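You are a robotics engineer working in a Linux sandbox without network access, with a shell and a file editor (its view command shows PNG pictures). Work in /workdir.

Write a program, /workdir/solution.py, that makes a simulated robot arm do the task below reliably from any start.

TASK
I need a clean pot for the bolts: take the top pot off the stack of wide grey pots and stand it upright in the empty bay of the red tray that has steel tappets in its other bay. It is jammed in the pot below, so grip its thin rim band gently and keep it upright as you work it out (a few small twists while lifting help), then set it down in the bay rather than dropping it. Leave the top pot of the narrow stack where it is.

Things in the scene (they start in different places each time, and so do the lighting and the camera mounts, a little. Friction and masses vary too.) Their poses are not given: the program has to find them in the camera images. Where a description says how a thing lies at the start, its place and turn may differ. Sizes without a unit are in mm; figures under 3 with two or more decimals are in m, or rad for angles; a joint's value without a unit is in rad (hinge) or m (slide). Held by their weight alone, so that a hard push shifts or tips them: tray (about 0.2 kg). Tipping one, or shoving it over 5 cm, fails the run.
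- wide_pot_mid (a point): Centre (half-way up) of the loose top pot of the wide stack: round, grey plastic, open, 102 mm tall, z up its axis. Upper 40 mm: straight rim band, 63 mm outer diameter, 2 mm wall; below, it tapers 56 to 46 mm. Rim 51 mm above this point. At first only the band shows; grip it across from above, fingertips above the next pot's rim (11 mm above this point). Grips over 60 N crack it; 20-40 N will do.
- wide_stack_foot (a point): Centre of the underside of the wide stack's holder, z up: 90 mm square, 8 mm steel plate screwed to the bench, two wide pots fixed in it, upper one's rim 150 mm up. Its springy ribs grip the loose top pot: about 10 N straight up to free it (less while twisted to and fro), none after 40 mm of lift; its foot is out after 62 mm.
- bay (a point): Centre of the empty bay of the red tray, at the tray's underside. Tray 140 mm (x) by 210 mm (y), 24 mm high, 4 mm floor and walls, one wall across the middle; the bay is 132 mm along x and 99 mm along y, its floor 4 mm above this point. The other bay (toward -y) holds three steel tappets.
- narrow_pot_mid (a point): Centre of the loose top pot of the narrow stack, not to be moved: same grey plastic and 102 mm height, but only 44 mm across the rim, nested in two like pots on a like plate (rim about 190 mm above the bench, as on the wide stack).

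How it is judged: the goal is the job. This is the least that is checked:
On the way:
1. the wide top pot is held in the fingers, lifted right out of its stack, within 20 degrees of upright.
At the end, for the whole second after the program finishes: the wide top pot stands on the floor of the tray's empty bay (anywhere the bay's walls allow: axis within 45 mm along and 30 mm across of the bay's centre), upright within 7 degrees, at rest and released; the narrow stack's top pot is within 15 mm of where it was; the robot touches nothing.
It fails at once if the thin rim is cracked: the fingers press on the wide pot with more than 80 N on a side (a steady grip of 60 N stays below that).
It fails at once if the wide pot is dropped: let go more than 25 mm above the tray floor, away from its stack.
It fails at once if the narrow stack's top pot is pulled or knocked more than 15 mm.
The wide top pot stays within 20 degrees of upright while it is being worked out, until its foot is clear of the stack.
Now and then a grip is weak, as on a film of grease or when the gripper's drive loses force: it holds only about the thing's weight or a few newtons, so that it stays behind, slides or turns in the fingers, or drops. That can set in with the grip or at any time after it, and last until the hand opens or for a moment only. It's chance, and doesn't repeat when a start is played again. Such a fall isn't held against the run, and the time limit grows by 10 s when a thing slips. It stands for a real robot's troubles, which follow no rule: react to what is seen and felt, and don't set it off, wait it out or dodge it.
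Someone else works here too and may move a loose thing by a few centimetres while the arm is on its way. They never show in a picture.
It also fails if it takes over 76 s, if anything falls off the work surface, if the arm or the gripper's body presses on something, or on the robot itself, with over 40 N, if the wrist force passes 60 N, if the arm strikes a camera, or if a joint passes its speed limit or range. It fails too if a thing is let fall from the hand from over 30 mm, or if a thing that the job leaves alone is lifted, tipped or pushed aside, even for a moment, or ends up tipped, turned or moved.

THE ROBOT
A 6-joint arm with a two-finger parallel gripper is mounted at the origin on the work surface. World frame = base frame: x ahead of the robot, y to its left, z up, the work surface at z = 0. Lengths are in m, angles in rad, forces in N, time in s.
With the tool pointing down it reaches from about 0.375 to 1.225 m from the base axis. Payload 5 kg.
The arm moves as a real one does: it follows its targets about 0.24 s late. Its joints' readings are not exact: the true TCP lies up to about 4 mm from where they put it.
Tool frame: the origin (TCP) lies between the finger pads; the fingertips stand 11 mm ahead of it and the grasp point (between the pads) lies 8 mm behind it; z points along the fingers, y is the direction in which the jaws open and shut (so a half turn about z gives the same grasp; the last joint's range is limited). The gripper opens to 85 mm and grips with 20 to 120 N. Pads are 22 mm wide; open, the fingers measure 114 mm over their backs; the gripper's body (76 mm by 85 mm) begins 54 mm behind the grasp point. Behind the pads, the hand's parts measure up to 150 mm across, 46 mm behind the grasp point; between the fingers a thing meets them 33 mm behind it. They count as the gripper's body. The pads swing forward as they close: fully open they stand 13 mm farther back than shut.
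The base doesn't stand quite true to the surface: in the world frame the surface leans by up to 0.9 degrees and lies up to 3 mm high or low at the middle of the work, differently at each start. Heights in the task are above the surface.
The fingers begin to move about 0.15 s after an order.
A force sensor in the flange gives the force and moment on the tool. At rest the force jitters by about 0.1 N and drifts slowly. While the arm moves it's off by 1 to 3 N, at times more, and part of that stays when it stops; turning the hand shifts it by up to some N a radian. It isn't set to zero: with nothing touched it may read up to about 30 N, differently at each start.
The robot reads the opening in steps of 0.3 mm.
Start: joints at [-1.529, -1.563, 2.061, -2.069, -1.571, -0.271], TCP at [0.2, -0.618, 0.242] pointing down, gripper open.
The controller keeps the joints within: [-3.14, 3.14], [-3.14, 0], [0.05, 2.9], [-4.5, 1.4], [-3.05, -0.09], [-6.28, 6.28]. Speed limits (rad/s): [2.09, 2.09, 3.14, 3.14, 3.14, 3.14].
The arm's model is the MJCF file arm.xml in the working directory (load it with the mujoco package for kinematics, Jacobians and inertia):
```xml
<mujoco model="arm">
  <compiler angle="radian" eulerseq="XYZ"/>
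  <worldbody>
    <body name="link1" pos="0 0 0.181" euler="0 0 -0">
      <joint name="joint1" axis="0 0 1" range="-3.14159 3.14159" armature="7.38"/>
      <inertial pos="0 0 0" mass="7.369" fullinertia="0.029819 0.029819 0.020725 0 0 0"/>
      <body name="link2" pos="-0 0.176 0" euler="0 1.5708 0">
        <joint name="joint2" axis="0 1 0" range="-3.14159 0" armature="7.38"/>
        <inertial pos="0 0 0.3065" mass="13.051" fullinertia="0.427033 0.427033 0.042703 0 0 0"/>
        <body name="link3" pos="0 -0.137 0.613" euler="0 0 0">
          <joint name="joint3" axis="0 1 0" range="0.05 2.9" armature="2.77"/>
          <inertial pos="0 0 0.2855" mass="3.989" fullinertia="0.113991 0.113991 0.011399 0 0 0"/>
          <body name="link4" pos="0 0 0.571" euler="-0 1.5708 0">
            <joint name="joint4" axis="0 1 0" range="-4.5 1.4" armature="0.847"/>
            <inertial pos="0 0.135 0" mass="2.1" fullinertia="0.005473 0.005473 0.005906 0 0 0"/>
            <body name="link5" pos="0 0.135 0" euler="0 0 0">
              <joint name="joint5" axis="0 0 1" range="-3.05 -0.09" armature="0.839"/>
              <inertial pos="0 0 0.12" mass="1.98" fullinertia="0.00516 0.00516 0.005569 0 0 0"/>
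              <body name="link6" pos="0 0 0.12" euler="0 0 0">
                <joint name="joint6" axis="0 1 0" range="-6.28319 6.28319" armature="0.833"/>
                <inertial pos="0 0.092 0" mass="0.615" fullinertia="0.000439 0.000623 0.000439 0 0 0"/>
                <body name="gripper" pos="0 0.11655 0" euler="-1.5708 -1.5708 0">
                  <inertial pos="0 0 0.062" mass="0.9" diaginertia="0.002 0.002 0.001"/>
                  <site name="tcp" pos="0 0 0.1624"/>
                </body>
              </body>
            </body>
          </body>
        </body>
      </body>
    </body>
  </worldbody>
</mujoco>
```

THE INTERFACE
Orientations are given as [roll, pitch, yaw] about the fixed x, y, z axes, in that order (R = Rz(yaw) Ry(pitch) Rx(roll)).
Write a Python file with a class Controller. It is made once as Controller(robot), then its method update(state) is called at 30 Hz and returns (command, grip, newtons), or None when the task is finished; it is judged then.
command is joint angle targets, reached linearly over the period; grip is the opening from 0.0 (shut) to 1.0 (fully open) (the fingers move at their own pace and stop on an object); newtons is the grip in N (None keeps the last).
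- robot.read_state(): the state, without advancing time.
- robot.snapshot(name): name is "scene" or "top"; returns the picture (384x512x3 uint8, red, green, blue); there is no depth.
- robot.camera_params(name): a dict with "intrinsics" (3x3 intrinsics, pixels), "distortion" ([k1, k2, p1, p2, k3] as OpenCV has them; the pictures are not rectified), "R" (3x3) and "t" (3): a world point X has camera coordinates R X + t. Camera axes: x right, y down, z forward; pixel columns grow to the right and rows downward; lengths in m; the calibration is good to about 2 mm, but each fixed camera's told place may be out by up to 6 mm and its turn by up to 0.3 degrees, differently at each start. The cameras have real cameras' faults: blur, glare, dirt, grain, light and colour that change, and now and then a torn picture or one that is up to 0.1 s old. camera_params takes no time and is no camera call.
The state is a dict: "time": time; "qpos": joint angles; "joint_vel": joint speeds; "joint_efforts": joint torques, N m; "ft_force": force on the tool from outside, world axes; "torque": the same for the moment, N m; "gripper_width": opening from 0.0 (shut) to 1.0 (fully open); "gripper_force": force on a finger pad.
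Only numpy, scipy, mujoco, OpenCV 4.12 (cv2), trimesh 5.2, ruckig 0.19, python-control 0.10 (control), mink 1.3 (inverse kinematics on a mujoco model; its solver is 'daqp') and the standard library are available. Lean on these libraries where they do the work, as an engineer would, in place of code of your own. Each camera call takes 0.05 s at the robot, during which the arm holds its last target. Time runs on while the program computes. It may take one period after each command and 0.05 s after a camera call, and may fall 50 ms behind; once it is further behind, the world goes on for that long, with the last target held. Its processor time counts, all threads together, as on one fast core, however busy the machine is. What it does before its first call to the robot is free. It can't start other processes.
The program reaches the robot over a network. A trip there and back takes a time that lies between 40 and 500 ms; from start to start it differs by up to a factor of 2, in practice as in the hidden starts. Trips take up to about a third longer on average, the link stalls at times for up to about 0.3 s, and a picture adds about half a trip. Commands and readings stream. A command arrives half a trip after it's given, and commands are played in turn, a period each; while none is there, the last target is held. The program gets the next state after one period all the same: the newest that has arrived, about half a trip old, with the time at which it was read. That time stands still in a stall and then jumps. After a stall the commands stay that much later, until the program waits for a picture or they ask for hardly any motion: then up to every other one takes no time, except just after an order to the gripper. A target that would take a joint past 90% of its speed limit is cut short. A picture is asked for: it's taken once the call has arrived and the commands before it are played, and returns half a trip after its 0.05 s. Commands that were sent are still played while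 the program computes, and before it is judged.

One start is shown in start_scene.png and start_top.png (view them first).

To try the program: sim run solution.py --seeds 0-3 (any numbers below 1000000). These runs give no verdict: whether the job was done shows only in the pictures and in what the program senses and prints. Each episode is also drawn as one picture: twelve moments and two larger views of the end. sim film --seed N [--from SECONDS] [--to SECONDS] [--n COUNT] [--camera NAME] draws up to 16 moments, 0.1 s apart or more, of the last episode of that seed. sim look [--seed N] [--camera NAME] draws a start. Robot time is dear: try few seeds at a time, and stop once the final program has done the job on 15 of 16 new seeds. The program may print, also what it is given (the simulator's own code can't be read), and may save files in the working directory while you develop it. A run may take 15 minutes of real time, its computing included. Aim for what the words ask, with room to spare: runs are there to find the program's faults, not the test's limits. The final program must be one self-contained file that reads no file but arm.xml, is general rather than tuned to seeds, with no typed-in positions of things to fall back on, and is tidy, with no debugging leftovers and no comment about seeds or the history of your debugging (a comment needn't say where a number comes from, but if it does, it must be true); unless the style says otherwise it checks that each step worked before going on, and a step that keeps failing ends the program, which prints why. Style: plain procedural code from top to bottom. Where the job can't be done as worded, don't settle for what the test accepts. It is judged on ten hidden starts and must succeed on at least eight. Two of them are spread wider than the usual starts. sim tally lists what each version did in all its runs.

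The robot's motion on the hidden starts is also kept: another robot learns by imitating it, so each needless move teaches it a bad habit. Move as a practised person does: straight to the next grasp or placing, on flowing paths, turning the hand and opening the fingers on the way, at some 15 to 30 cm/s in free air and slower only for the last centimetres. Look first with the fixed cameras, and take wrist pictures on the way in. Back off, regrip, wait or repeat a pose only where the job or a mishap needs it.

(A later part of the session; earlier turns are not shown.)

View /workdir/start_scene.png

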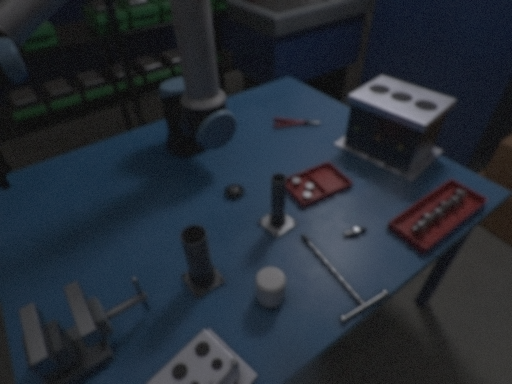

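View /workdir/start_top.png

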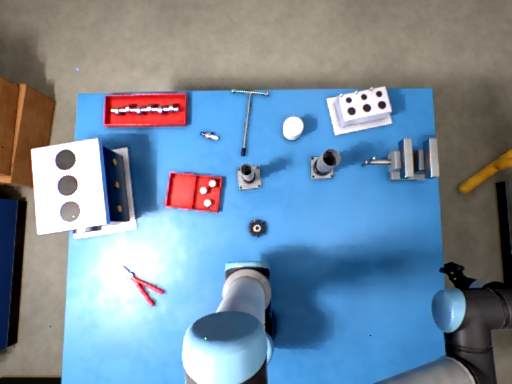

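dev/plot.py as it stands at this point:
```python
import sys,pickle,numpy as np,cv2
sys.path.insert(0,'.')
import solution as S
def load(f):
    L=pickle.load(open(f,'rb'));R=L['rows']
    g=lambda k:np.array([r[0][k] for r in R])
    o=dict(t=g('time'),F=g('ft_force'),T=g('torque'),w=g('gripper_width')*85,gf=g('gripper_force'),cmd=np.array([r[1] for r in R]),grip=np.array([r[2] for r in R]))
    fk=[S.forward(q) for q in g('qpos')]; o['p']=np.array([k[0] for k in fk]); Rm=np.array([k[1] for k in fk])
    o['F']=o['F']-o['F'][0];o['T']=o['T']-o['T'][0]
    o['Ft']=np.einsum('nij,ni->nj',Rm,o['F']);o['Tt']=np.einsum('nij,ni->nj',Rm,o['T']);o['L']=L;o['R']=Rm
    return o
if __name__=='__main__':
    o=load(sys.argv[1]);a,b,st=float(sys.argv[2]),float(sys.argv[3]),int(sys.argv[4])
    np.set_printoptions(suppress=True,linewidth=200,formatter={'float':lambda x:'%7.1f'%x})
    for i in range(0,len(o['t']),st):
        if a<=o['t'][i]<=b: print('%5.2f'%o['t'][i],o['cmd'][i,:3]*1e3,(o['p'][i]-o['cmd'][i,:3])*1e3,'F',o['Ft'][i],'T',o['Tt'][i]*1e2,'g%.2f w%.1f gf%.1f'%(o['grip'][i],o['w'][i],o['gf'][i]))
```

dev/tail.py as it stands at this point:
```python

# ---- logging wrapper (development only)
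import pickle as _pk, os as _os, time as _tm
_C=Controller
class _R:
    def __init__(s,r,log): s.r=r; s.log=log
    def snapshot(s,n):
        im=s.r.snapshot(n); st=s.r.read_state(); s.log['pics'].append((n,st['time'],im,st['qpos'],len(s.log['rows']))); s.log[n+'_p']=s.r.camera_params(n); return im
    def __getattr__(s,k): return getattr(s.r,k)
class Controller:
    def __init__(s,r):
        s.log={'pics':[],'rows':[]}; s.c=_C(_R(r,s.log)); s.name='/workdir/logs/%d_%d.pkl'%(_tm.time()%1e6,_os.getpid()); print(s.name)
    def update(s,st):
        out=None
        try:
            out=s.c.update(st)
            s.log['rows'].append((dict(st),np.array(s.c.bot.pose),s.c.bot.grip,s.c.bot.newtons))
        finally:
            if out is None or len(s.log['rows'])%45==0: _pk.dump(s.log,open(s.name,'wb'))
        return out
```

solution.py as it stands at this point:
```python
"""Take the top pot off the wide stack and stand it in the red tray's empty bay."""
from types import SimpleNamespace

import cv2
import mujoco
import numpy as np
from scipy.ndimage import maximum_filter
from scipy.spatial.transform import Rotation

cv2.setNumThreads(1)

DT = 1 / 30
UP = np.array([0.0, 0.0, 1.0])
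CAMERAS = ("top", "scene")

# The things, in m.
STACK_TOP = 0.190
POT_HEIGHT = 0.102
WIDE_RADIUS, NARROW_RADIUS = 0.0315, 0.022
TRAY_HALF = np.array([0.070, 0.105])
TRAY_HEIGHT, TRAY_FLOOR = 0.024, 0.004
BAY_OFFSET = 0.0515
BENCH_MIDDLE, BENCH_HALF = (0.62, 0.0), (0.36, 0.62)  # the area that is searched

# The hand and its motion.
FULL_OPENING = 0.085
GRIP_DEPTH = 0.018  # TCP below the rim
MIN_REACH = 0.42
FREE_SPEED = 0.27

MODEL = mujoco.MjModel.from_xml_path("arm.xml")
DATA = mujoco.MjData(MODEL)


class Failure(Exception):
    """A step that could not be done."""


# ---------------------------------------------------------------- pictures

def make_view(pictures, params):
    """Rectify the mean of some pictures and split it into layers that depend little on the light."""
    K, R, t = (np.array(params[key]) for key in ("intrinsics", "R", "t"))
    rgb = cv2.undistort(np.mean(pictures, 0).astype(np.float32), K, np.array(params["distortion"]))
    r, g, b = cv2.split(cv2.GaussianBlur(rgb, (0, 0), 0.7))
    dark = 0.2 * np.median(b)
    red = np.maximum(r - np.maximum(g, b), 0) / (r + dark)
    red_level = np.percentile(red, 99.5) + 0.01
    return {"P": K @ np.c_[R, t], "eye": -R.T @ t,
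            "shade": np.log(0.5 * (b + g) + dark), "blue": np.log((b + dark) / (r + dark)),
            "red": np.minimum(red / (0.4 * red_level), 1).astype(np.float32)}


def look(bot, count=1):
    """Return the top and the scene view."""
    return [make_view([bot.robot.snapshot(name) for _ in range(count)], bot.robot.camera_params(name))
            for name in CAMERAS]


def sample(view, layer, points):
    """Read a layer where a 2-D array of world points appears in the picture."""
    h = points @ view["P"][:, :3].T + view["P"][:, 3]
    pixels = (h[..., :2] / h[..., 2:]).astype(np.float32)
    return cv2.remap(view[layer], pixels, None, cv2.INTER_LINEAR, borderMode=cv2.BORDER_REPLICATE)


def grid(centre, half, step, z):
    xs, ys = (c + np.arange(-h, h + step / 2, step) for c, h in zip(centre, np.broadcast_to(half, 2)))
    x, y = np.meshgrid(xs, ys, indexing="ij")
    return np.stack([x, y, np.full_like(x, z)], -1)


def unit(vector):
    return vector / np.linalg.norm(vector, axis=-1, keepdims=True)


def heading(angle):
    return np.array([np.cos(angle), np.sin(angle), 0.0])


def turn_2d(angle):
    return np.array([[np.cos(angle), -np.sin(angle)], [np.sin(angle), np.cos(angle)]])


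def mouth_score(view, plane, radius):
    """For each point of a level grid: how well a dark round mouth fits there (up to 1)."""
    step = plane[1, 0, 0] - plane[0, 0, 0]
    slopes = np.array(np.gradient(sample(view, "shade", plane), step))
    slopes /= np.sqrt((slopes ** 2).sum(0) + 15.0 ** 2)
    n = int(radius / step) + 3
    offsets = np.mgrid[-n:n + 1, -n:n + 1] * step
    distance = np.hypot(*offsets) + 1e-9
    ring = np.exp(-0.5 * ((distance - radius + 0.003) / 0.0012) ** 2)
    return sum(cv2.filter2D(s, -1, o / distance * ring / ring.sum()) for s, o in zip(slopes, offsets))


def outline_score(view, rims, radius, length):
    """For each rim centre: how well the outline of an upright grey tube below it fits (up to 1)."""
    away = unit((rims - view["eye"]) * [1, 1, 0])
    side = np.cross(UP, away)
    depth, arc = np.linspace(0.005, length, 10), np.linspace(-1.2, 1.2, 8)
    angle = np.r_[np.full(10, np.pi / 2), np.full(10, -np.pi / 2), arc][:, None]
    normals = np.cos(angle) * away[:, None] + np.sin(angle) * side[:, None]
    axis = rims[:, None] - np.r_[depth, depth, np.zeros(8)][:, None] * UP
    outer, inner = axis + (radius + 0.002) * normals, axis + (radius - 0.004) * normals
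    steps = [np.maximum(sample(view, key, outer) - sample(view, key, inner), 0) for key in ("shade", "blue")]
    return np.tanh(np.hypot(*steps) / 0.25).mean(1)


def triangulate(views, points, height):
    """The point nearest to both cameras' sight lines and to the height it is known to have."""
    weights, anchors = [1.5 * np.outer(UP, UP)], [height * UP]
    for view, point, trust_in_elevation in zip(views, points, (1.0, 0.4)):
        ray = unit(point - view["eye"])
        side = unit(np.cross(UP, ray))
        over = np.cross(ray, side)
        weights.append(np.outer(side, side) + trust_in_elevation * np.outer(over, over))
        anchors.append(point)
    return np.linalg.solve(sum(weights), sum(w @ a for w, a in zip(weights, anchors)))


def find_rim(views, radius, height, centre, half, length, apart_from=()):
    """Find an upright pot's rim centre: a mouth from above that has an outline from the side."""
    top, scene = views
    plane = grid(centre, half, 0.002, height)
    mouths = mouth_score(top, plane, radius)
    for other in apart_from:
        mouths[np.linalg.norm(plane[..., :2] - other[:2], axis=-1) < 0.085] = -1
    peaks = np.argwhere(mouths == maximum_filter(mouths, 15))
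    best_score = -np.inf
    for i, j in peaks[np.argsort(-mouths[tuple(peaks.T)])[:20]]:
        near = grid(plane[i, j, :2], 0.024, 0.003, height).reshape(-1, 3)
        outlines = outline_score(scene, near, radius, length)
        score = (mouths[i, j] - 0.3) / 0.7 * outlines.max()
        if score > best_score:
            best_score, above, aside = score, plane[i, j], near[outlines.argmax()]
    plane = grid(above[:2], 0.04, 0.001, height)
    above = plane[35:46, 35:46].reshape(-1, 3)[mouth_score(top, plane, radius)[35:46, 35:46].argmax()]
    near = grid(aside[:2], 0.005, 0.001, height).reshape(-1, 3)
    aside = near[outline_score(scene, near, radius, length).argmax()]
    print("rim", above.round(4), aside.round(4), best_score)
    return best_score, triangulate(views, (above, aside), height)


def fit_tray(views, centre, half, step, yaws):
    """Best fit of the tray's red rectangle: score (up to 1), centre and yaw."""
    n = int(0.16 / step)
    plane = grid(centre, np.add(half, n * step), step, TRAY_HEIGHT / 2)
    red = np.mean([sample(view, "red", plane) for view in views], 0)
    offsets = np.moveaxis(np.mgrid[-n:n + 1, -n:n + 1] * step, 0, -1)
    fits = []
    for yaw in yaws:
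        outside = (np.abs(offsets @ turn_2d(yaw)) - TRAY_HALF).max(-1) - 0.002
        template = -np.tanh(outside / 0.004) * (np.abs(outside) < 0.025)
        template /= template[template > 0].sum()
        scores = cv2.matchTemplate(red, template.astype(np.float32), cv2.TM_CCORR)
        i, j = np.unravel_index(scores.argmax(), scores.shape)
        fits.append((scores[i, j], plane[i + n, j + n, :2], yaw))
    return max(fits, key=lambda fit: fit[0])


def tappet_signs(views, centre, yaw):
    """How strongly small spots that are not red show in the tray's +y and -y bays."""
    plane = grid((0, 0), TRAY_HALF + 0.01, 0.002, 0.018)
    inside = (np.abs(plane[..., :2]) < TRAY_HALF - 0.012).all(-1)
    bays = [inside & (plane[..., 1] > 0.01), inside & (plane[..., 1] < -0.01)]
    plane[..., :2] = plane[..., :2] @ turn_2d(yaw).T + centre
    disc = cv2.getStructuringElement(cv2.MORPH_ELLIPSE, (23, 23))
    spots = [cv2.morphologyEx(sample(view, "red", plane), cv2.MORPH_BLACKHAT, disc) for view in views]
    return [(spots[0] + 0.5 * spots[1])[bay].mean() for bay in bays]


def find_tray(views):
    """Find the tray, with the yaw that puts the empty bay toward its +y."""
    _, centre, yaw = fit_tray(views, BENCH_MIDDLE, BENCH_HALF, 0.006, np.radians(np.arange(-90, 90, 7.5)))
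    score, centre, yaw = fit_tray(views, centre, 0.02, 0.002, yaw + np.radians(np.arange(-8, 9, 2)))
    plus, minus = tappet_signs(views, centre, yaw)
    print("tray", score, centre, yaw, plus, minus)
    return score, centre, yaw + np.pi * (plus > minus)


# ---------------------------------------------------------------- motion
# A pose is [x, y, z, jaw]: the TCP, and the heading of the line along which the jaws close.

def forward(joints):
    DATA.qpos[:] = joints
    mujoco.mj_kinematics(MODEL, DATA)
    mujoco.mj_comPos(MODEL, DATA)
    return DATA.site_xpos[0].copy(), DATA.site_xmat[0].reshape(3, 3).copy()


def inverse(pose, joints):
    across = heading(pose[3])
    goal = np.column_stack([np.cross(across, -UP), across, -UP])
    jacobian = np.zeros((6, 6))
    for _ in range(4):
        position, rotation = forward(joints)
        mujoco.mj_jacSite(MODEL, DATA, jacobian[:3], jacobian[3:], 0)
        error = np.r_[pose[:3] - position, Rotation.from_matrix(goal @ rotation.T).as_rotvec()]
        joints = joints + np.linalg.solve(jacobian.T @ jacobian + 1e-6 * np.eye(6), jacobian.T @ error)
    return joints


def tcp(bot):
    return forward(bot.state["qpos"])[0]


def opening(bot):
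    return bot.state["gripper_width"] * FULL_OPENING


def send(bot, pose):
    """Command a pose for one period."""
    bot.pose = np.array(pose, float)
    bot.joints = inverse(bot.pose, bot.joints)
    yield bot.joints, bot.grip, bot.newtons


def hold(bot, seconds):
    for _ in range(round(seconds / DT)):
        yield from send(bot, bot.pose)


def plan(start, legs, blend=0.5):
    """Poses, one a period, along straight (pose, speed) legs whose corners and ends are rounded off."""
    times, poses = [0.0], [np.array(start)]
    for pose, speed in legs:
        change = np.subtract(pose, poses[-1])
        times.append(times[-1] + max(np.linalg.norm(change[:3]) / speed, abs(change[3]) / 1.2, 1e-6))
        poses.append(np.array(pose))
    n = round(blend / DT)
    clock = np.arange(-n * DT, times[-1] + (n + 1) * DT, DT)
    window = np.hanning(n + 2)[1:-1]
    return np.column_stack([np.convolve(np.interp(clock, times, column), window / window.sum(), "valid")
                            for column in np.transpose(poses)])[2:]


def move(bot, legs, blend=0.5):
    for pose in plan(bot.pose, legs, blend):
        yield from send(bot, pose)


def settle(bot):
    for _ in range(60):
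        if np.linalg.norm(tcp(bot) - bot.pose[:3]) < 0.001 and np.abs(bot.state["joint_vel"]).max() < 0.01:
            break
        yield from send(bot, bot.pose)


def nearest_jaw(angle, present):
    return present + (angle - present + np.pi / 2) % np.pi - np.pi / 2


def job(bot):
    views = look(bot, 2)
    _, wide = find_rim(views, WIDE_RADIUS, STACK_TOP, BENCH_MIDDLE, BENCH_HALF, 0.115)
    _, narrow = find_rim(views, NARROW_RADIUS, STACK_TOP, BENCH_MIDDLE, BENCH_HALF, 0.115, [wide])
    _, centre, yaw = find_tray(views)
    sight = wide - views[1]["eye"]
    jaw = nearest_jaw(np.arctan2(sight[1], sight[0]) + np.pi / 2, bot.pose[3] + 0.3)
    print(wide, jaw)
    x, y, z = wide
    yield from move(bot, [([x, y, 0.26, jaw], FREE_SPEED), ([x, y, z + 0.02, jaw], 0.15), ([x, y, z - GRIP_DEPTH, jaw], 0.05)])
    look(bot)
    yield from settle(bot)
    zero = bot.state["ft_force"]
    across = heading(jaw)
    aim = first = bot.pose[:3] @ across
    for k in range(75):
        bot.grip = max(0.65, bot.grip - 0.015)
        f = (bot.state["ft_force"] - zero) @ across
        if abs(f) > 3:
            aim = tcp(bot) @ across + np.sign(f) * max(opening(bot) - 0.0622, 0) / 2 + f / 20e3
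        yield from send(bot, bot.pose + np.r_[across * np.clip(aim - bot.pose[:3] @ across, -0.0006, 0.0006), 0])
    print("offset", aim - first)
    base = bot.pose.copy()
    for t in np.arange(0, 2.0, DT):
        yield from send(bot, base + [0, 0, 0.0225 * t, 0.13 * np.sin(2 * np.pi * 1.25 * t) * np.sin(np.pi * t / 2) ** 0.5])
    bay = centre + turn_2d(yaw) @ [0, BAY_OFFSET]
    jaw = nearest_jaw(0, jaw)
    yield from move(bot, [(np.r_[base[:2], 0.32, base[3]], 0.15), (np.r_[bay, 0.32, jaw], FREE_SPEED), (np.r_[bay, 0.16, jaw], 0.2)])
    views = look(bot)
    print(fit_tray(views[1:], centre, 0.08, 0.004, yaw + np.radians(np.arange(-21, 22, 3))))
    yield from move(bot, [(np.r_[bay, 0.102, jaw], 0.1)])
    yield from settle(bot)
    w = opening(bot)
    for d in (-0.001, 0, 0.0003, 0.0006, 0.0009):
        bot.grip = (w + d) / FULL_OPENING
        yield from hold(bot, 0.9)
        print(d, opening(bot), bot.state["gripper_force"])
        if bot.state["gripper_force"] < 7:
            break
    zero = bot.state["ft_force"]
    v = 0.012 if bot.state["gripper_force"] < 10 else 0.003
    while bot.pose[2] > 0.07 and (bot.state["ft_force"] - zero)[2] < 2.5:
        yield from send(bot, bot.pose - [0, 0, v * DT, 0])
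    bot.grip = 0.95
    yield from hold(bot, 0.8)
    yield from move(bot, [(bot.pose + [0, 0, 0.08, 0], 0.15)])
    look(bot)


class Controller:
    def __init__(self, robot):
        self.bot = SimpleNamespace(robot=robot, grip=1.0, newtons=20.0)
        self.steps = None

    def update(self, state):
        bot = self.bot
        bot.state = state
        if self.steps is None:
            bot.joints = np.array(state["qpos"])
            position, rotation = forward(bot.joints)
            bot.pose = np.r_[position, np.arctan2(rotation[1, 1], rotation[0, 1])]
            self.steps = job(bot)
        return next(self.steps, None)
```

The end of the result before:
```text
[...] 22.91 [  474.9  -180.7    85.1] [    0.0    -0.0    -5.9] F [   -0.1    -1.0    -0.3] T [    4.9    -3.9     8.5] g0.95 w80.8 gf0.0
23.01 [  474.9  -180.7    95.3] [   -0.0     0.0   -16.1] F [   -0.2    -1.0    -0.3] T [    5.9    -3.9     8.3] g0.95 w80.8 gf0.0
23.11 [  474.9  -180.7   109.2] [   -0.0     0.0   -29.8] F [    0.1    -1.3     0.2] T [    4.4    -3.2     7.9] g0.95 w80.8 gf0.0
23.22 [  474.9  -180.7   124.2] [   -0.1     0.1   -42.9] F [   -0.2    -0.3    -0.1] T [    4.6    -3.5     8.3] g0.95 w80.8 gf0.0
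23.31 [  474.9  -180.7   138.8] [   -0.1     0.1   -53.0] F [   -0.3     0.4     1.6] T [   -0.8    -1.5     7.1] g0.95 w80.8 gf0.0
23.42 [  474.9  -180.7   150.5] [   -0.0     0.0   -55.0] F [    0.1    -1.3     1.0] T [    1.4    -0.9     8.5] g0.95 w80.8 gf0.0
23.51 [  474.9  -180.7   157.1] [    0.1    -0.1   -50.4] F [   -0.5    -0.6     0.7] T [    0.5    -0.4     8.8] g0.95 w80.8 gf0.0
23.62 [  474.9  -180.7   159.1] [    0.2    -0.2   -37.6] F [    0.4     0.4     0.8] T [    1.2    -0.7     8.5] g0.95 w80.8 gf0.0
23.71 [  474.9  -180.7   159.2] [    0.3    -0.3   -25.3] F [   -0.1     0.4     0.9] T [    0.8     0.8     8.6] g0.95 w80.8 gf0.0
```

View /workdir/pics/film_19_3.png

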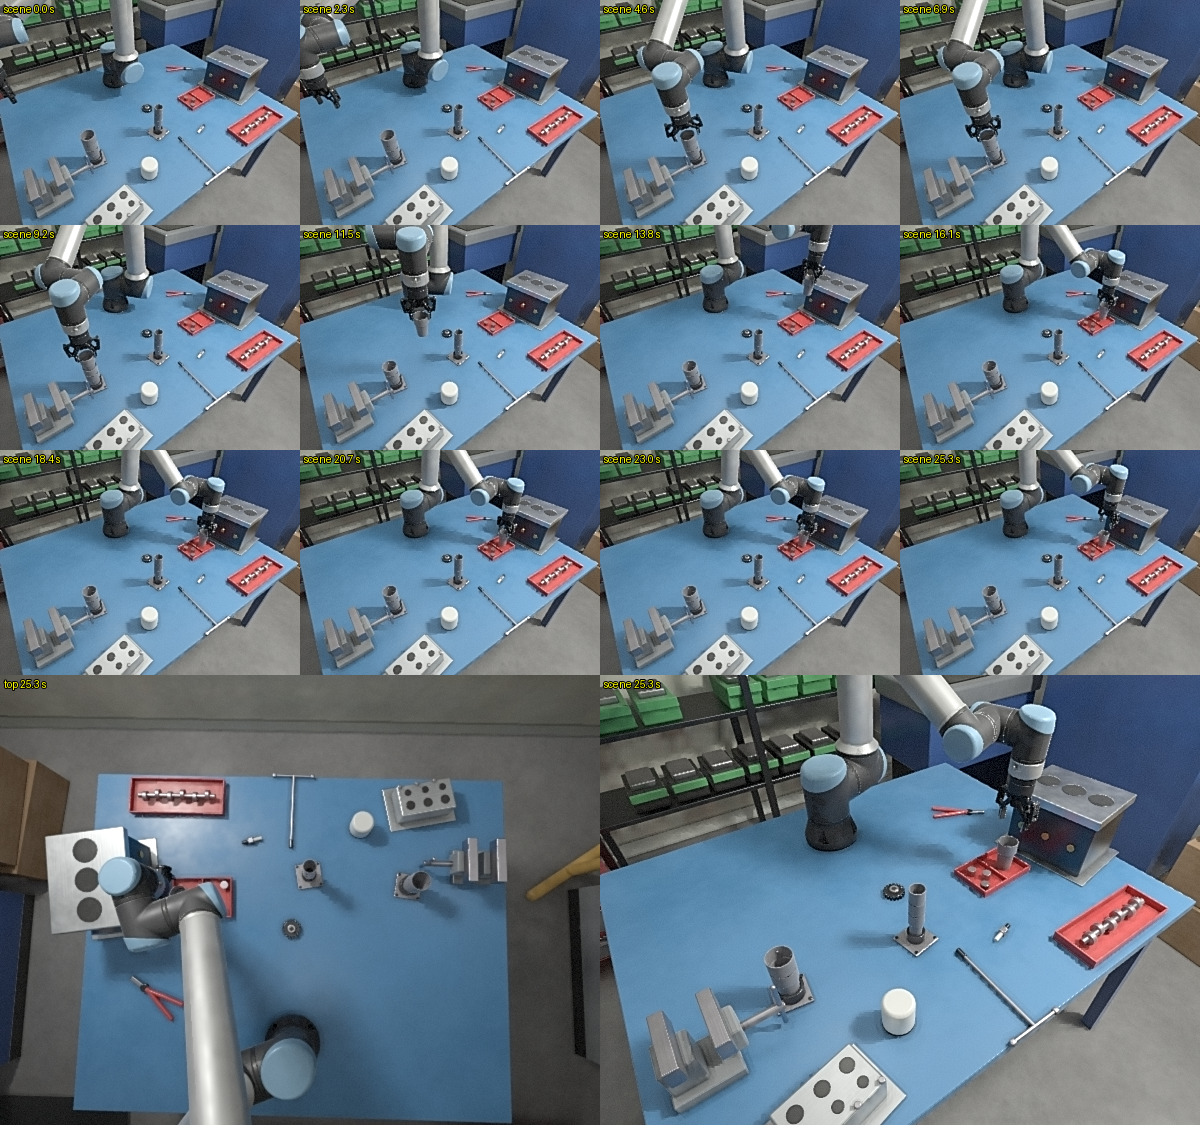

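```bash
cd /workdir; python - <<'E'
s=open('solution.py').read()
a=s.index('    base = bot.pose.copy()');b=s.index('class Controller')
p=s[:a]+'''    base = bot.pose.copy()
    for h in (0.018, 0.05):
        yield from move(bot, [(base + [0, 0, h, 0], 0.025)])
        yield from settle(bot)
        bot.grip = 1.0
        yield from hold(bot, 1.2)
        look(bot)
        yield from move(bot, [(base + [0, 0, 0.018 if h < 0.03 else 0.04, 0], 0.025)])
        bot.grip = 0.65
        yield from hold(bot, 1.2)
    yield from move(bot, [(base + [0, 0, 0.07, 0], 0.025)])
    yield from hold(bot, 0.6)


'''+s[b:]
open('dev/run.py','w').write(p+open('dev/tail.py').read())
E
mv logs/* old; sim run dev/run.py --seeds 7; python dev/plot.py logs/*.pkl 7.5 30 4 | cut -c1-6,24-32,49-90,120-
```

```text
seed 7: ran (24.02 s, 0.18 s of it while the program computed)
  peaks (forces smoothed over 0.04 s; joint_speed as a share of its limit): {'wrist_N': 36.23, 'joint_speed': 0.39}
  printed:
    /workdir/logs/217875_12454.pkl
    rim [0.421 0.238 0.19 ] [0.418 0.243 0.19 ] 0.5314138
    rim [0.605 0.039 0.19 ] [0.614 0.034 0.19 ] 0.6174737
    tray 0.8297471 [ 0.502 -0.168] -0.1308996938995747 0.0 0.1139746
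    [0.42111734 0.23875102 0.19038876] -2.3866730008552626
    offset 0.001728021433750171
seed 7 drawn, picture: /workdir/pics/film_20_7.png
1 run
 7.62   172.4]      0.3] F [   -2.0    25.3   -25.0] T [  w62.2 gf15.9
 7.73   172.4]      0.3] F [   -1.5    24.6   -24.8] T [  w62.2 gf15.9
 7.87   172.4]      0.4] F [    0.0     7.5   -11.6] T [  w61.9 gf19.2
 8.02   172.4]      0.4] F [   -0.6     3.8    -8.9] T [  w61.9 gf19.8
 8.14   172.4]      0.4] F [   -1.3     6.9   -11.9] T [  w61.9 gf20.5
 8.28   172.4]      0.4] F [   -2.4     8.2   -12.7] T [  w61.9 gf20.5
 8.42   172.4]      0.4] F [   -1.6     5.6   -10.7] T [  w61.9 gf20.4
 8.55   172.4]      0.4] F [   -0.7     4.2    -9.7] T [  w61.9 gf20.3
 8.68   172.4]      0.4] F [   -1.0     4.2    -9.1] T [  w61.9 gf20.3
 8.82   172.4]      0.4] F [   -0.9     4.4    -9.5] T [  w61.9 gf20.3
 8.95   172.4]      0.4] F [   -0.9     4.6    -9.5] T [  w61.9 gf20.3
 9.08   172.4]      0.4] F [   -1.2     4.0    -9.5] T [  w61.9 gf20.3
 9.22   172.4]      0.4] F [   -0.8     4.4    -9.5] T [  w61.9 gf20.3
 9.34   173.0]     -0.2] F [   -0.9     4.2    -9.3] T [  w61.9 gf20.3
 9.48   175.1]     -2.2] F [   -1.0     4.0    -9.5] T [  w61.9 gf20.3
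 9.62   178.2]     -5.3] F [    0.3     2.7    -5.8] T [  w61.9 gf20.5
 9.74   181.6]     -8.4] F [    0.8     0.6     4.8] T [  w61.9 gf23.0
 9.88   184.9]    -10.7] F [    2.5    -0.2    13.4] T [  w61.9 gf25.1
10.01   188.0]    -11.3] F [    1.8    -1.4    15.7] T [  w61.9 gf25.6
10.15   189.9]     -9.8] F [    1.8    -0.1    15.7] T [  w61.9 gf25.7
10.28   190.4]     -7.0] F [    1.6    -0.1    13.4] T [  w61.9 gf25.9
10.42   190.4]     -4.0] F [    1.0     1.4     9.9] T [  w61.9 gf26.1
10.55   190.4]     -1.9] F [    1.3     2.5     7.4] T [  w61.9 gf26.3
10.68   190.4]     -0.9] F [    0.4     2.6     6.3] T [  w61.9 gf26.5
10.82   190.4]     -0.6] F [    0.9     2.6     5.9] T [  w61.9 gf26.6
10.95   190.4]     -0.5] F [    1.0     3.2     4.6] T [  w61.9 gf26.7
11.08   190.4]     -0.2] F [   -0.9    -0.2     0.5] T [  w68.7 gf0.0
11.22   190.4]     -0.0] F [   -0.6     0.2     0.4] T [  w84.8 gf0.0
11.35   190.4]      0.0] F [   -1.0     0.4     0.3] T [  w85.1 gf0.0
11.37   190.4]     -0.0] F [   -0.7     0.2     0.4] T [  w85.1 gf0.0
11.37   190.4]     -0.0] F [   -0.7     0.2     0.4] T [  w85.1 gf0.0
11.75   190.4]     -0.0] F [   -0.8    -0.0     0.2] T [  w85.1 gf0.0
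11.88   190.4]      0.0] F [   -0.9     0.1     0.2] T [  w85.1 gf0.0
12.58   190.4]      0.0] F [   -0.7     0.4     0.6] T [  w85.1 gf0.0
12.72   190.4]     -0.0] F [   -0.4     0.0     0.4] T [  w85.1 gf0.0
12.86   190.4]     -0.0] F [   -0.3    -0.1     0.3] T [  w85.1 gf0.0
12.99   190.4]     -0.0] F [   -0.7     0.1     0.6] T [  w85.1 gf0.0
13.12   190.4]     -0.0] F [   -0.7     0.1     0.6] T [  w85.1 gf0.0
13.26   190.4]     -0.0] F [   -0.7     0.2     0.2] T [  w85.1 gf0.0
13.38   190.4]      0.0] F [   -0.6     0.0     0.6] T [  w78.3 gf0.0
13.53   190.4]      0.0] F [   -0.0     1.1     1.2] T [  w61.9 gf25.7
13.65   190.4]     -0.1] F [    0.6     1.7     1.3] T [  w61.9 gf25.6
13.79   190.4]     -0.1] F [    0.6     1.9     1.4] T [  w61.9 gf25.6
13.93   190.4]     -0.1] F [    0.6     1.9     1.5] T [  w61.9 gf25.6
14.06   190.4]     -0.1] F [    0.5     1.5     1.6] T [  w61.9 gf25.6
14.19   190.4]     -0.1] F [    0.5     1.7     1.1] T [  w61.9 gf25.6
14.32   190.6]     -0.3] F [    0.4     1.8     1.3] T [  w61.9 gf25.6
14.46   191.8]     -1.6] F [    0.5     1.7     1.5] T [  w61.9 gf25.6
14.59   194.6]     -4.3] F [    0.5     1.0     2.1] T [  w61.9 gf25.6
14.72   197.9]     -7.4] F [    0.6     0.7     4.9] T [  w61.9 gf25.3
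14.84   201.2]     -9.8] F [    1.0     0.3     7.2] T [  w61.9 gf25.0
14.98   204.6]    -10.7] F [    1.1     0.6     6.9] T [  w61.9 gf25.0
15.11   207.9]    -11.2] F [    0.7     1.0     5.7] T [  w61.9 gf25.1
15.22   211.2]    -11.9] F [    0.6     0.7     5.0] T [  w61.9 gf25.2
15.39   214.6]    -10.8] F [    0.5     1.4     2.5] T [  w61.9 gf25.4
15.52   217.9]    -11.4] F [   -0.7     1.6     2.1] T [  w61.9 gf25.5
15.66   220.7]    -11.2] F [   -0.2     1.9     1.2] T [  w61.9 gf25.6
15.79   222.1]     -9.4] F [   -0.1     0.0     1.3] T [  w61.9 gf25.6
15.92   222.4]     -6.5] F [   -0.7    -0.2     1.2] T [  w61.9 gf25.7
16.04   222.4]     -3.7] F [   -0.9    -0.0     0.4] T [  w61.9 gf25.7
16.19   222.4]     -1.3] F [   -1.3    -0.5     1.4] T [  w61.9 gf25.7
16.32   222.4]     -0.4] F [   -0.7     0.1     1.2] T [  w61.9 gf25.7
16.46   222.4]     -0.2] F [   -1.1     0.3     1.1] T [  w61.9 gf25.7
16.58   222.4]     -0.1] F [   -1.1     0.2     0.8] T [  w61.9 gf25.7
16.71   222.4]     -0.1] F [   -0.8    -0.2     0.7] T [  w63.3 gf0.0
16.86   222.4]     -0.0] F [   -0.8     0.2     0.5] T [  w83.1 gf0.0
16.98   222.4]      0.0] F [   -0.5     0.0     0.2] T [  w85.1 gf0.0
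17.12   222.4]     -0.0] F [   -0.7    -0.2     0.5] T [  w85.1 gf0.0
17.25   222.4]      0.0] F [   -0.9    -0.0     0.6] T [  w85.1 gf0.0
17.38   222.4]      0.0] F [   -0.7    -0.0     0.9] T [  w85.1 gf0.0
17.52   222.4]      0.0] F [   -0.7     0.1     0.8] T [  w85.1 gf0.0
18.20   222.3]      0.1] F [   -0.8    -0.2     0.3] T [  w85.1 gf0.0
18.33   221.4]      1.0] F [   -0.8    -0.1     0.5] T [  w85.1 gf0.0
18.46   219.0]      3.4] F [   -0.7     0.3     1.0] T [  w85.1 gf0.0
18.60   215.8]      6.3] F [   -0.6     0.0     0.5] T [  w85.1 gf0.0
18.73   213.4]      7.6] F [   -1.0    -0.0    -0.1] T [  w85.1 gf0.0
18.87   212.5]      6.3] F [   -0.5    -0.7    -0.6] T [  w85.1 gf0.0
19.00   212.4]      3.7] F [   -0.6     0.4     0.4] T [  w85.1 gf0.0
19.13   212.4]      1.6] F [   -0.1    -0.3     0.3] T [  w85.1 gf0.0
19.25   212.4]      0.6] F [   -0.4    -0.0    -0.4] T [  w85.1 gf0.0
19.40   212.4]      0.1] F [   -0.5    -0.1     0.0] T [  w81.7 gf0.0
19.53   212.4]      0.0] F [   -0.9    -0.4    -0.3] T [  w63.6 gf0.0
19.67   212.4]      0.0] F [   -0.9     0.6    -1.2] T [  w61.6 gf30.2
19.79   212.4]      0.0] F [   -0.9     0.6    -1.3] T [  w61.6 gf30.2
19.93   212.4]      0.1] F [   -1.1     0.6    -0.8] T [  w61.6 gf30.3
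20.07   212.4]      0.1] F [   -0.7     0.4    -1.2] T [  w61.6 gf30.3
20.20   212.4]      0.1] F [   -1.3     0.5    -1.2] T [  w61.6 gf30.3
20.33   212.5]     -0.0] F [   -1.2     0.3    -1.6] T [  w61.6 gf30.3
20.47   213.4]     -0.9] F [   -0.9     0.3    -1.4] T [  w61.6 gf30.3
20.60   215.8]     -3.4] F [   -0.9     0.5    -1.6] T [  w61.6 gf30.2
20.73   219.1]     -6.5] F [   -0.4    -0.3     1.8] T [  w61.6 gf29.9
20.87   222.4]     -8.9] F [   -0.6    -0.4     1.6] T [  w61.6 gf29.9
21.00   225.7]    -10.1] F [   -1.3    -0.6     1.4] T [  w61.6 gf29.9
21.12   229.1]    -10.6] F [   -0.8    -0.0     0.9] T [  w61.6 gf30.0
21.27   232.4]    -10.5] F [   -0.7     0.2     1.2] T [  w61.6 gf30.1
21.39   235.7]    -10.8] F [   -0.8    -0.2     1.0] T [  w61.6 gf30.1
21.52   239.0]    -10.7] F [   -0.5     0.1     1.1] T [  w61.6 gf30.1
21.67   241.4]     -9.6] F [   -0.5    -0.5     0.9] T [  w61.6 gf30.1
21.80   242.3]     -7.2] F [   -0.4     0.2     0.9] T [  w61.6 gf30.1
21.93   242.4]     -4.1] F [   -1.1    -0.5     1.0] T [  w61.6 gf30.1
22.07   242.4]     -1.8] F [   -0.4     0.2     1.1] T [  w61.6 gf30.1
22.20   242.4]     -0.6] F [   -1.0    -0.2     0.9] T [  w61.6 gf30.1
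22.33   242.4]     -0.2] F [   -1.0    -0.1     0.6] T [  w61.6 gf30.1
22.47   242.4]     -0.1] F [   -1.2    -0.1     1.2] T [  w61.6 gf30.1
```

```bash
cd /workdir; mv logs/* old; python - <<'E'
s=open('solution.py').read()
a=s.index('# ---------------------------------------------------------------- motion')
head=s[:a]
head=head.replace('''    print("rim", above.round(4), aside.round(4), best_score)
    return best_score, triangulate(views, (above, aside), height)
''','''    return best_score, triangulate(views, (above, aside), height), aside


def rim_rise(before, now, rim):
    """How far the top of a stack, seen at rim before, has moved up (or down): match and distance."""
    ray = unit(rim - before["eye"])
    side = unit(np.cross(UP, ray))
    flat = grid((0, 0), (0.038, 0.032), 0.002, 0)
    patch = rim + flat[..., :1] * side + flat[..., 1:2] * np.cross(ray, side)
    rises = np.arange(-0.05, 0.0501, 0.002)
    layers = [[sample(view, key, patch + rise * UP) for key in ("shade", "blue")]
              for view, rise in [(before, 0.0)] + [(now, rise) for rise in rises]]
    layers = np.array(layers) - np.mean(layers, axis=(2, 3), keepdims=True)
    layers = unit(layers.reshape(len(layers), -1))
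    matches = layers[1:] @ layers[0]
    return matches.max(), rises[matches.argmax()]
''').replace('''    print("tray", score, centre, yaw, plus, minus)
    return score, centre, yaw + np.pi * (plus > minus)''','''    return score, centre, yaw + np.pi * (plus > minus)


def refit_tray(views, centre, yaw):
    """Fit the tray again, within a hand's breadth of where it was."""
    _, centre, yaw = fit_tray(views, centre, 0.08, 0.004, yaw + np.radians(np.arange(-24, 25, 4)))
    return fit_tray(views, centre, 0.006, 0.002, yaw + np.radians([-2, 0, 2]))''')
head=head.replace('''def look(bot, count=1):
    """Return the top and the scene view."""
    return [make_view([bot.robot.snapshot(name) for _ in range(count)], bot.robot.camera_params(name))
            for name in CAMERAS]
''','''def look(bot, name, count=1):
    return make_view([bot.robot.snapshot(name) for _ in range(count)], bot.robot.camera_params(name))
''')
head=head.replace('''GRIP_DEPTH = 0.018  # TCP below the rim
MIN_REACH = 0.42
FREE_SPEED = 0.27
''','''GRIP_DEPTH = 0.017  # TCP below the rim
GRIP_NEWTONS = 20.0
GRIP_OPENING = 0.055  # ordered while gripping, so the fingers close this far if the pot is gone
HELD_OPENING = 0.0622  # on the rim band
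MIN_REACH = 0.41
FREE_SPEED = 0.27
ATTEMPTS = 5
''').replace('''WIDE_RADIUS, NARROW''','''NESTING = 0.040  # from one rim to the next, and the lift over which the ribs let go
WIDE_RADIUS, NARROW''').replace('''    """A step that could not be done."""
''','''    """The job cannot go on."""


class Mishap(Exception):
    """A step went wrong and can be tried again. It carries the pot's rim centre if that is known."""

    def __init__(self, reason, rim=None):
        super().__init__(reason)
        self.rim = rim
''')
body='''# ---------------------------------------------------------------- motion
# A pose is [x, y, z, jaw]: the TCP, and the heading of the line along which the jaws close.

def forward(joints):
    DATA.qpos[:] = joints
    mujoco.mj_kinematics(MODEL, DATA)
    mujoco.mj_comPos(MODEL, DATA)
    return DATA.site_xpos[0].copy(), DATA.site_xmat[0].reshape(3, 3).copy()


def inverse(pose, joints):
    across = heading(pose[3])
    goal = np.column_stack([np.cross(across, -UP), across, -UP])
    jacobian = np.zeros((6, 6))
    for _ in range(4):
        position, rotation = forward(joints)
        mujoco.mj_jacSite(MODEL, DATA, jacobian[:3], jacobian[3:], 0)
        error = np.r_[pose[:3] - position, Rotation.from_matrix(goal @ rotation.T).as_rotvec()]
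        joints = joints + np.linalg.solve(jacobian.T @ jacobian + 1e-6 * np.eye(6), jacobian.T @ error)
    return joints


def tcp(bot):
    return forward(bot.state["qpos"])[0]


def opening(bot):
    return bot.state["gripper_width"] * FULL_OPENING


def force(bot):
    return np.array(bot.state["ft_force"])


def at_height(pose, z):
    return np.r_[pose[:2], z, pose[3:]]


def nearest_jaw(angle, present):
    """Of the two jaw headings that give the same grasp, the one nearer to the present one."""
    return present + (angle - present + np.pi / 2) % np.pi - np.pi / 2


def route(start, end, obstacles):
    """Legs straight from start to end that stay within reach and arch over (centre, radius, TCP height)."""
    share = np.linspace(0, 1, 41)
    poses = start + share[:, None] * (end - start)
    reach = np.linalg.norm(poses[:, :2], axis=1, keepdims=True)
    poses[:, :2] *= np.maximum(1, min(MIN_REACH, reach[0, 0], reach[-1, 0]) / reach)
    for centre, radius, height in obstacles:
        for s in share[np.linalg.norm(poses[:, :2] - centre[:2], axis=1) < radius]:
            arch = np.interp(share, [-1e-6, s, 1 + 1e-6], [start[2], height, end[2]])
            poses[:, 2] = np.maximum(poses[:, 2], arch)
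    return [(pose, FREE_SPEED) for pose in poses]


def plan(start, legs, blend=0.5):
    """Poses, one a period, along straight (pose, speed) legs whose corners and ends are rounded off."""
    times, poses = [0.0], [start]
    for pose, speed in legs:
        change = pose - poses[-1]
        times.append(times[-1] + max(np.linalg.norm(change[:3]) / speed, np.abs(change[3:]).max() / 1.3, 1e-6))
        poses.append(pose)
    n = round(blend / DT)
    clock = np.arange(-n * DT, times[-1] + (n + 1) * DT, DT)
    window = np.hanning(n + 2)[1:-1]
    return np.column_stack([np.convolve(np.interp(clock, times, column), window / window.sum(), "valid")
                            for column in np.transpose(poses)])[2:]


def send(bot, pose):
    """Command a pose for one period."""
    bot.pose = np.array(pose)
    bot.joints = inverse(bot.pose, bot.joints)
    yield bot.joints, bot.opening / FULL_OPENING, bot.newtons


def move(bot, legs):
    for pose in plan(bot.pose, legs):
        yield from send(bot, pose)


def wait_for(bot, condition, seconds=2.0):
    """Hold still until the condition is met; return whether it was."""
    for _ in range(round(seconds / DT)):
        if condition():
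            return True
        yield from send(bot, bot.pose)
    return False


def arrived(bot):
    return np.linalg.norm(tcp(bot) - bot.pose[:3]) < 0.0015


def open_hand(bot):
    bot.opening = FULL_OPENING
    if not (yield from wait_for(bot, lambda: opening(bot) > 0.072, 3.0)):
        raise Failure("the fingers do not open")


# ---------------------------------------------------------------- the steps

def survey(bot):
    """Find both stacks and the tray, looking again if anything is unclear."""
    for count in (1, 2, 3):
        views = [look(bot, "top", count), look(bot, "scene", count)]
        wide_score, wide, wide_in_scene = find_rim(views, WIDE_RADIUS, STACK_TOP, BENCH_MIDDLE, BENCH_HALF, 0.115)
        narrow_score, narrow, _ = find_rim(views, NARROW_RADIUS, STACK_TOP, BENCH_MIDDLE, BENCH_HALF, 0.115, [wide])
        tray_score, centre, yaw = find_tray(views)
        print("survey", wide_score, narrow_score, tray_score, wide.round(4), wide_in_scene.round(3), narrow.round(3), centre, yaw)
        slack = 1.0 if count == 1 else 0.6
        if wide_score > 0.33 * slack and narrow_score > 0.27 * slack and tray_score > 0.7 * slack:
            return SimpleNamespace(views=views, wide=wide, wide_in_scene=wide_in_scene, narrow=narrow,
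                                   tray=centre, tray_yaw=yaw, tray_in_scene=refit_tray(views[1:], centre, yaw))
    raise Failure("the cameras do not show both stacks and the tray")


def bay_centre(site):
    return site.tray + turn_2d(site.tray_yaw) @ [0, BAY_OFFSET]


def follow_tray(bot, site):
    """Look whether the tray has been moved, and note where it is now."""
    old_score, old_centre, _ = site.tray_in_scene
    for count in (1, 2):
        score, centre, yaw = refit_tray([look(bot, "scene", count)], old_centre, site.tray_yaw)
        print("tray now", score, old_score, centre - old_centre, yaw - site.tray_yaw)
        if score > 0.5 * old_score and np.linalg.norm(centre - old_centre) < 0.008:
            return
    if score < 0.3 * old_score:
        raise Failure("the tray is no longer to be seen")
    site.tray, site.tray_yaw, site.tray_in_scene = site.tray + centre - old_centre, yaw, (score, centre, yaw)


def reach_for(bot, site, rim):
    """Bring the open fingers down around the rim band."""
    # The cameras fix the pot best across the scene camera's line of sight, so the jaws close that way.
    sight = rim - site.views[1]["eye"]
    grasp = np.r_[rim - GRIP_DEPTH * UP, nearest_jaw(np.arctan2(sight[1], sight[0]) + np.pi / 2, bot.pose[3] + 0.3)]
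    legs = [(grasp, 0.04)]
    if np.linalg.norm(grasp[:3] - bot.pose[:3]) > 0.04:
        legs.insert(0, (at_height(grasp, rim[2] + 0.012), 0.12))
    if np.linalg.norm(grasp[:2] - bot.pose[:2]) > 0.02:
        legs = route(bot.pose, at_height(grasp, rim[2] + 0.065), [(site.narrow, 0.11, STACK_TOP + 0.055)]) + legs
    poses = plan(bot.pose, legs)
    zero, torque_zero = force(bot), np.array(bot.state["torque"])
    for step in range(len(poses) + 60):
        yield from send(bot, poses[min(step, len(poses) - 1)])
        if tcp(bot)[2] > rim[2] + 0.025 or np.linalg.norm(tcp(bot)[:2] - rim[:2]) > 0.02:
            zero, torque_zero = force(bot), np.array(bot.state["torque"])
        elif (force(bot) - zero)[2] > 8:
            across = heading(grasp[3])
            side = np.sign((bot.state["torque"] - torque_zero) @ np.cross(across, UP))
            yield from send(bot, at_height(grasp, tcp(bot)[2]))
            yield from move(bot, [(at_height(grasp, rim[2] + 0.025), 0.1)])
            raise Mishap("a finger came down on the rim", rim + 0.009 * side * across)
        if step >= len(poses) and arrived(bot):
            return
    raise Failure("the hand does not reach the pot")


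def close_on_pot(bot):
    """Close the fingers, and give way to whichever touches first until both bear on the band."""
    across, zero = heading(bot.pose[3]), force(bot)
    aim, steady = bot.pose[:3] @ across, 0
    first = aim
    for _ in range(round(4.0 / DT)):
        bot.opening = max(GRIP_OPENING, bot.opening - 0.04 * DT)
        push, gap = (force(bot) - zero) @ across, opening(bot) - HELD_OPENING
        if abs(push) > 3:
            aim = tcp(bot) @ across + np.sign(push) * max(gap, 0) / 2 + push / 20e3
        shift = np.clip(aim - bot.pose[:3] @ across, -0.025 * DT, 0.025 * DT)
        yield from send(bot, np.r_[bot.pose[:3] + shift * across, bot.pose[3:]])
        steady = steady + 1 if gap < 0.001 and abs(push) < 9 else 0
        if steady >= 4:
            break
    print("closed", bot.state["time"], "offset", aim - first, opening(bot), bot.state["gripper_force"])
    if abs(opening(bot) - HELD_OPENING) > 0.004:
        raise Mishap("the fingers did not close on the rim band")
    return zero


def check_held(bot):
    if opening(bot) < HELD_OPENING - 0.004:
        raise Mishap("the pot has slipped out of the fingers")


def pull_and_carry(bot, site, rim, zero):
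    """Work the pot out of its stack and bring it, in the same movement, to just above the bay."""
    start, risen = bot.pose, rim[2] - site.wide[2]
    jam = max(NESTING - risen, 0.004)
    hang = POT_HEIGHT - GRIP_DEPTH + 0.04  # with room for a pot that has slid down in the fingers
    hover = np.r_[bay_centre(site), 0.15, nearest_jaw(site.tray_yaw, start[3])]
    clear = at_height(start, STACK_TOP - NESTING + hang)
    obstacles = [(site.wide, 0.08, clear[2]), (site.narrow, 0.11, STACK_TOP + hang)]
    legs = [(at_height(start, start[2] + jam), 0.025), (clear, 0.15)]
    poses = plan(start, legs + route(clear, at_height(hover, 0.21), obstacles) + [(hover, 0.18)])
    n = round(jam / 0.025 / DT) + 6
    poses[:n, 3] += 0.13 * np.sin(np.linspace(0, 2 * np.pi * round(n / 27), n)) * np.sin(np.linspace(0, np.pi, n)) ** 0.5

    z, slid = tcp(bot)[2], 0.0
    for pose in poses:
        yield from send(bot, pose)
        check_held(bot)
        lift, z = tcp(bot)[2] - z, tcp(bot)[2]
        if risen < 0.6 * NESTING:
            # While the ribs grip, a pot that comes along pulls back; one that stays behind hardly does.
            pull = (zero - force(bot))[2]
            if pull > 7 * (1 - risen / NESTING):
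                risen += lift
            else:
                slid += lift
            if slid > 0.009 or pull > 40:
                rim = np.r_[start[:2], site.wide[2] + risen + (0.008 if pull > 40 else 0)]
                raise Mishap("the grip is too low" if pull > 40 else "the fingers slide on the pot", rim)
    print("carried", bot.state["time"], "slid", slid)
    return start[2] - site.wide[2] - (rim[2] - site.wide[2]) + POT_HEIGHT + TRAY_FLOOR


def set_down(bot, site, floor):
    """Lower the pot until it touches the bay's floor, where the TCP should be at height floor, and let go."""
    follow_tray(bot, site)
    check_held(bot)
    # The arm is stiff and the link is slow: with an eased grip the pot yields in the fingers as it lands.
    bot.opening = opening(bot) + (bot.state["gripper_force"] - 10) * 1.8e-5
    above = np.r_[bay_centre(site), floor + 0.04, nearest_jaw(site.tray_yaw, bot.pose[3])]
    poses = plan(bot.pose, [(above, 0.12), (at_height(above, floor + 0.014), 0.06),
                            (at_height(above, floor - 0.012), 0.016)], 0.4)
    recent, touched = [force(bot)[2]] * 12, False
    for step in range(len(poses) + 60):
        yield from send(bot, poses[min(step, len(poses) - 1)])
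        recent = recent[1:] + [force(bot)[2]]
        touched = tcp(bot)[2] < floor + 0.035 and min(recent[-2:]) - np.median(recent[:8]) > 3.5
        if touched or (step >= len(poses) and arrived(bot)):
            break
    print("down", bot.state["time"], touched, tcp(bot)[2] - floor, bot.state["gripper_force"], opening(bot))
    bot.pose = at_height(bot.pose, max(bot.pose[2], tcp(bot)[2] - 0.002))
    yield from open_hand(bot)
    yield from move(bot, [(at_height(bot.pose, floor + 0.085), 0.16)])
    yield from wait_for(bot, lambda: arrived(bot))
    look(bot, "scene")


def find_lost_pot(bot, site):
    """Look where the pot is after it has been lost; return its rim centre."""
    yield from open_hand(bot)
    yield from move(bot, [(at_height(bot.pose, max(bot.pose[2], 0.28)), 0.2)])
    match, rise = rim_rise(site.views[1], look(bot, "scene", 2), site.wide_in_scene)
    print("rise", match, rise)
    if rise > -NESTING / 2:
        return site.wide + max(rise, 0) * UP
    look(bot, "top")
    raise Failure("the pot has fallen")


def job(bot):
    site = survey(bot)
    rim = site.wide
    for _ in range(ATTEMPTS):
        try:
            yield from reach_for(bot, site, rim)
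            zero = yield from close_on_pot(bot)
            floor = yield from pull_and_carry(bot, site, rim, zero)
            yield from set_down(bot, site, floor)
            print("Done: the pot stands in the bay.")
            return
        except Mishap as mishap:
            print(f"At {bot.state['time']:.1f} s {mishap}.")
            yield from open_hand(bot)
            rim = mishap.rim if mishap.rim is not None else (yield from find_lost_pot(bot, site))
    raise Failure(f"{ATTEMPTS} attempts have failed")


class Controller:
    def __init__(self, robot):
        self.bot = SimpleNamespace(robot=robot, opening=FULL_OPENING, newtons=GRIP_NEWTONS)
        self.steps = job(self.bot)

    def update(self, state):
        bot = self.bot
        if not hasattr(bot, "state"):
            bot.joints = np.array(state["qpos"])
            position, rotation = forward(bot.joints)
            bot.pose = np.r_[position, np.arctan2(rotation[1, 1], rotation[0, 1])]
        bot.state = state
        try:
            return next(self.steps, None)
        except Failure as failure:
            print(f"Stopped: {failure}.")
            return None
'''
open('solution.py','w').write(head+body)
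E
sed -i 's/s.c.bot.grip,/s.c.bot.opening\/0.085,/' dev/tail.py
cat > dev/v5.py <<'E'
import sys,pickle,glob,numpy as np
sys.path.insert(0,'.')
import solution as S
for f in sorted(glob.glob('old/*.pkl')):
    L=pickle.load(open(f,'rb')); P=L['pics']
    V=[S.make_view([P[k][2]],L[P[k][0]+'_p']) for k in (0,2)]
    sc,w,ws=S.find_rim(V,S.WIDE_RADIUS,.19,S.BENCH_MIDDLE,S.BENCH_HALF,.115)
    print(f,[np.round(S.rim_rise(V[1],S.make_view([p[2]],L['scene_p']),ws),3).tolist() for p in P[3:] if p[0]=='scene'])
for f in sorted(glob.glob('data/*.pkl')):
    d=pickle.load(open(f,'rb'))
    V=[S.make_view(d[n][:1],d[n+'_p']) for n in('top','scene')]
    a=S.find_rim(V,S.WIDE_RADIUS,.19,S.BENCH_MIDDLE,S.BENCH_HALF,.115);b=S.find_rim(V,S.NARROW_RADIUS,.19,S.BENCH_MIDDLE,S.BENCH_HALF,.115,[a[1]])
    t=S.find_tray(V); other=S.fit_tray(V,(0.86,0.4),(0.06,0.1),0.004,np.radians(np.arange(-10,11,5)))
    print(round(a[0],2),round(b[0],2),b[1].round(3),t,round(other[0],2),np.round(S.tappet_signs(V,t[1],t[2]),3))
E
python dev/v5.py
```

```text
old/217451_4711.pkl [[0.996, 0.0], [0.995, 0.0], [0.814, -0.004], [0.977, -0.04]]
old/217451_4712.pkl [[0.992, 0.0], [0.913, -0.002], [0.673, -0.05], [0.918, -0.042], [0.918, -0.042]]
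old/217451_4713.pkl [[0.988, 0.0], [0.974, 0.0], [0.717, 0.0], [0.777, -0.038]]
old/217666_8099.pkl [[0.999, 0.0], [0.832, -0.004], [0.995, -0.04], [0.995, -0.04]]
old/217666_8100.pkl [[0.998, 0.0], [0.967, -0.002], [0.989, -0.04], [0.99, -0.04]]
old/217666_8102.pkl [[0.987, 0.0], [0.971, -0.002], [0.928, -0.038], [0.933, -0.038]]
old/217666_8104.pkl [[0.998, 0.0], [0.922, 0.0], [0.945, -0.04], [0.948, -0.04]]
old/217875_12454.pkl [[0.975, 0.0], [0.887, 0.0], [0.889, 0.016], [0.848, 0.03]]
0.62 0.7 [ 0.582 -0.047  0.189] (np.float32(0.8591866), array([0.492, 0.332]), np.float64(0.06981317007977318)) 0.59 [0.    0.146]
0.35 0.67 [ 0.438 -0.252  0.189] (np.float32(0.87010103), array([ 0.542, -0.088]), np.float64(-0.19198621771937624)) 0.54 [0.  0.1]
0.52 0.48 [0.581 0.041 0.187] (np.float32(0.81308115), array([0.406, 0.156]), np.float64(0.22689280275926282)) 0.7 [0.006 0.288]
0.65 0.6 [ 0.569 -0.002  0.191] (np.float32(0.75854695), array([ 0.43 , -0.336]), np.float64(-0.22689280275926282)) 0.49 [0.   0.15]
0.59 0.67 [0.438 0.23  0.19 ] (np.float32(0.91659284), array([ 0.47 , -0.232]), np.float64(-0.09599310885968812)) 0.66 [0.    0.148]
0.86 0.63 [0.482 0.29  0.19 ] (np.float32(0.779966), array([0.488, 0.018]), np.float64(0.1658062789394613)) 0.65 [0.    0.152]
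0.55 0.63 [0.606 0.039 0.189] (np.float32(0.82911766), array([ 0.502, -0.168]), np.float64(-0.1308996938995747)) 0.57 [0.    0.114]
0.66 0.37 [0.561 0.328 0.191] (np.float32(0.8907841), array([ 0.46 , -0.338]), np.float64(-0.06981317007977318)) 0.74 [0.    0.209]
0.57 0.73 [ 0.616 -0.003  0.19 ] (np.float32(0.798244), array([ 0.452, -0.264]), np.float64(0.1308996938995747)) 0.62 [0.    0.166]
0.65 0.38 [0.542 0.297 0.188] (np.float32(0.9192114), array([ 0.514, -0.07 ]), np.float64(0.1308996938995747)) 0.59 [0.    0.173]
0.48 0.76 [ 0.628 -0.02   0.189] (np.float32(0.8960972), array([ 0.538, -0.202]), np.float64(-0.1658062789394613)) 0.72 [0.    0.214]
0.55 0.28 [0.416 0.345 0.188] (np.float32(0.74911), array([ 0.468, -0.116]), np.float64(-0.22689280275926282)) 0.68 [0.008 0.176]
```

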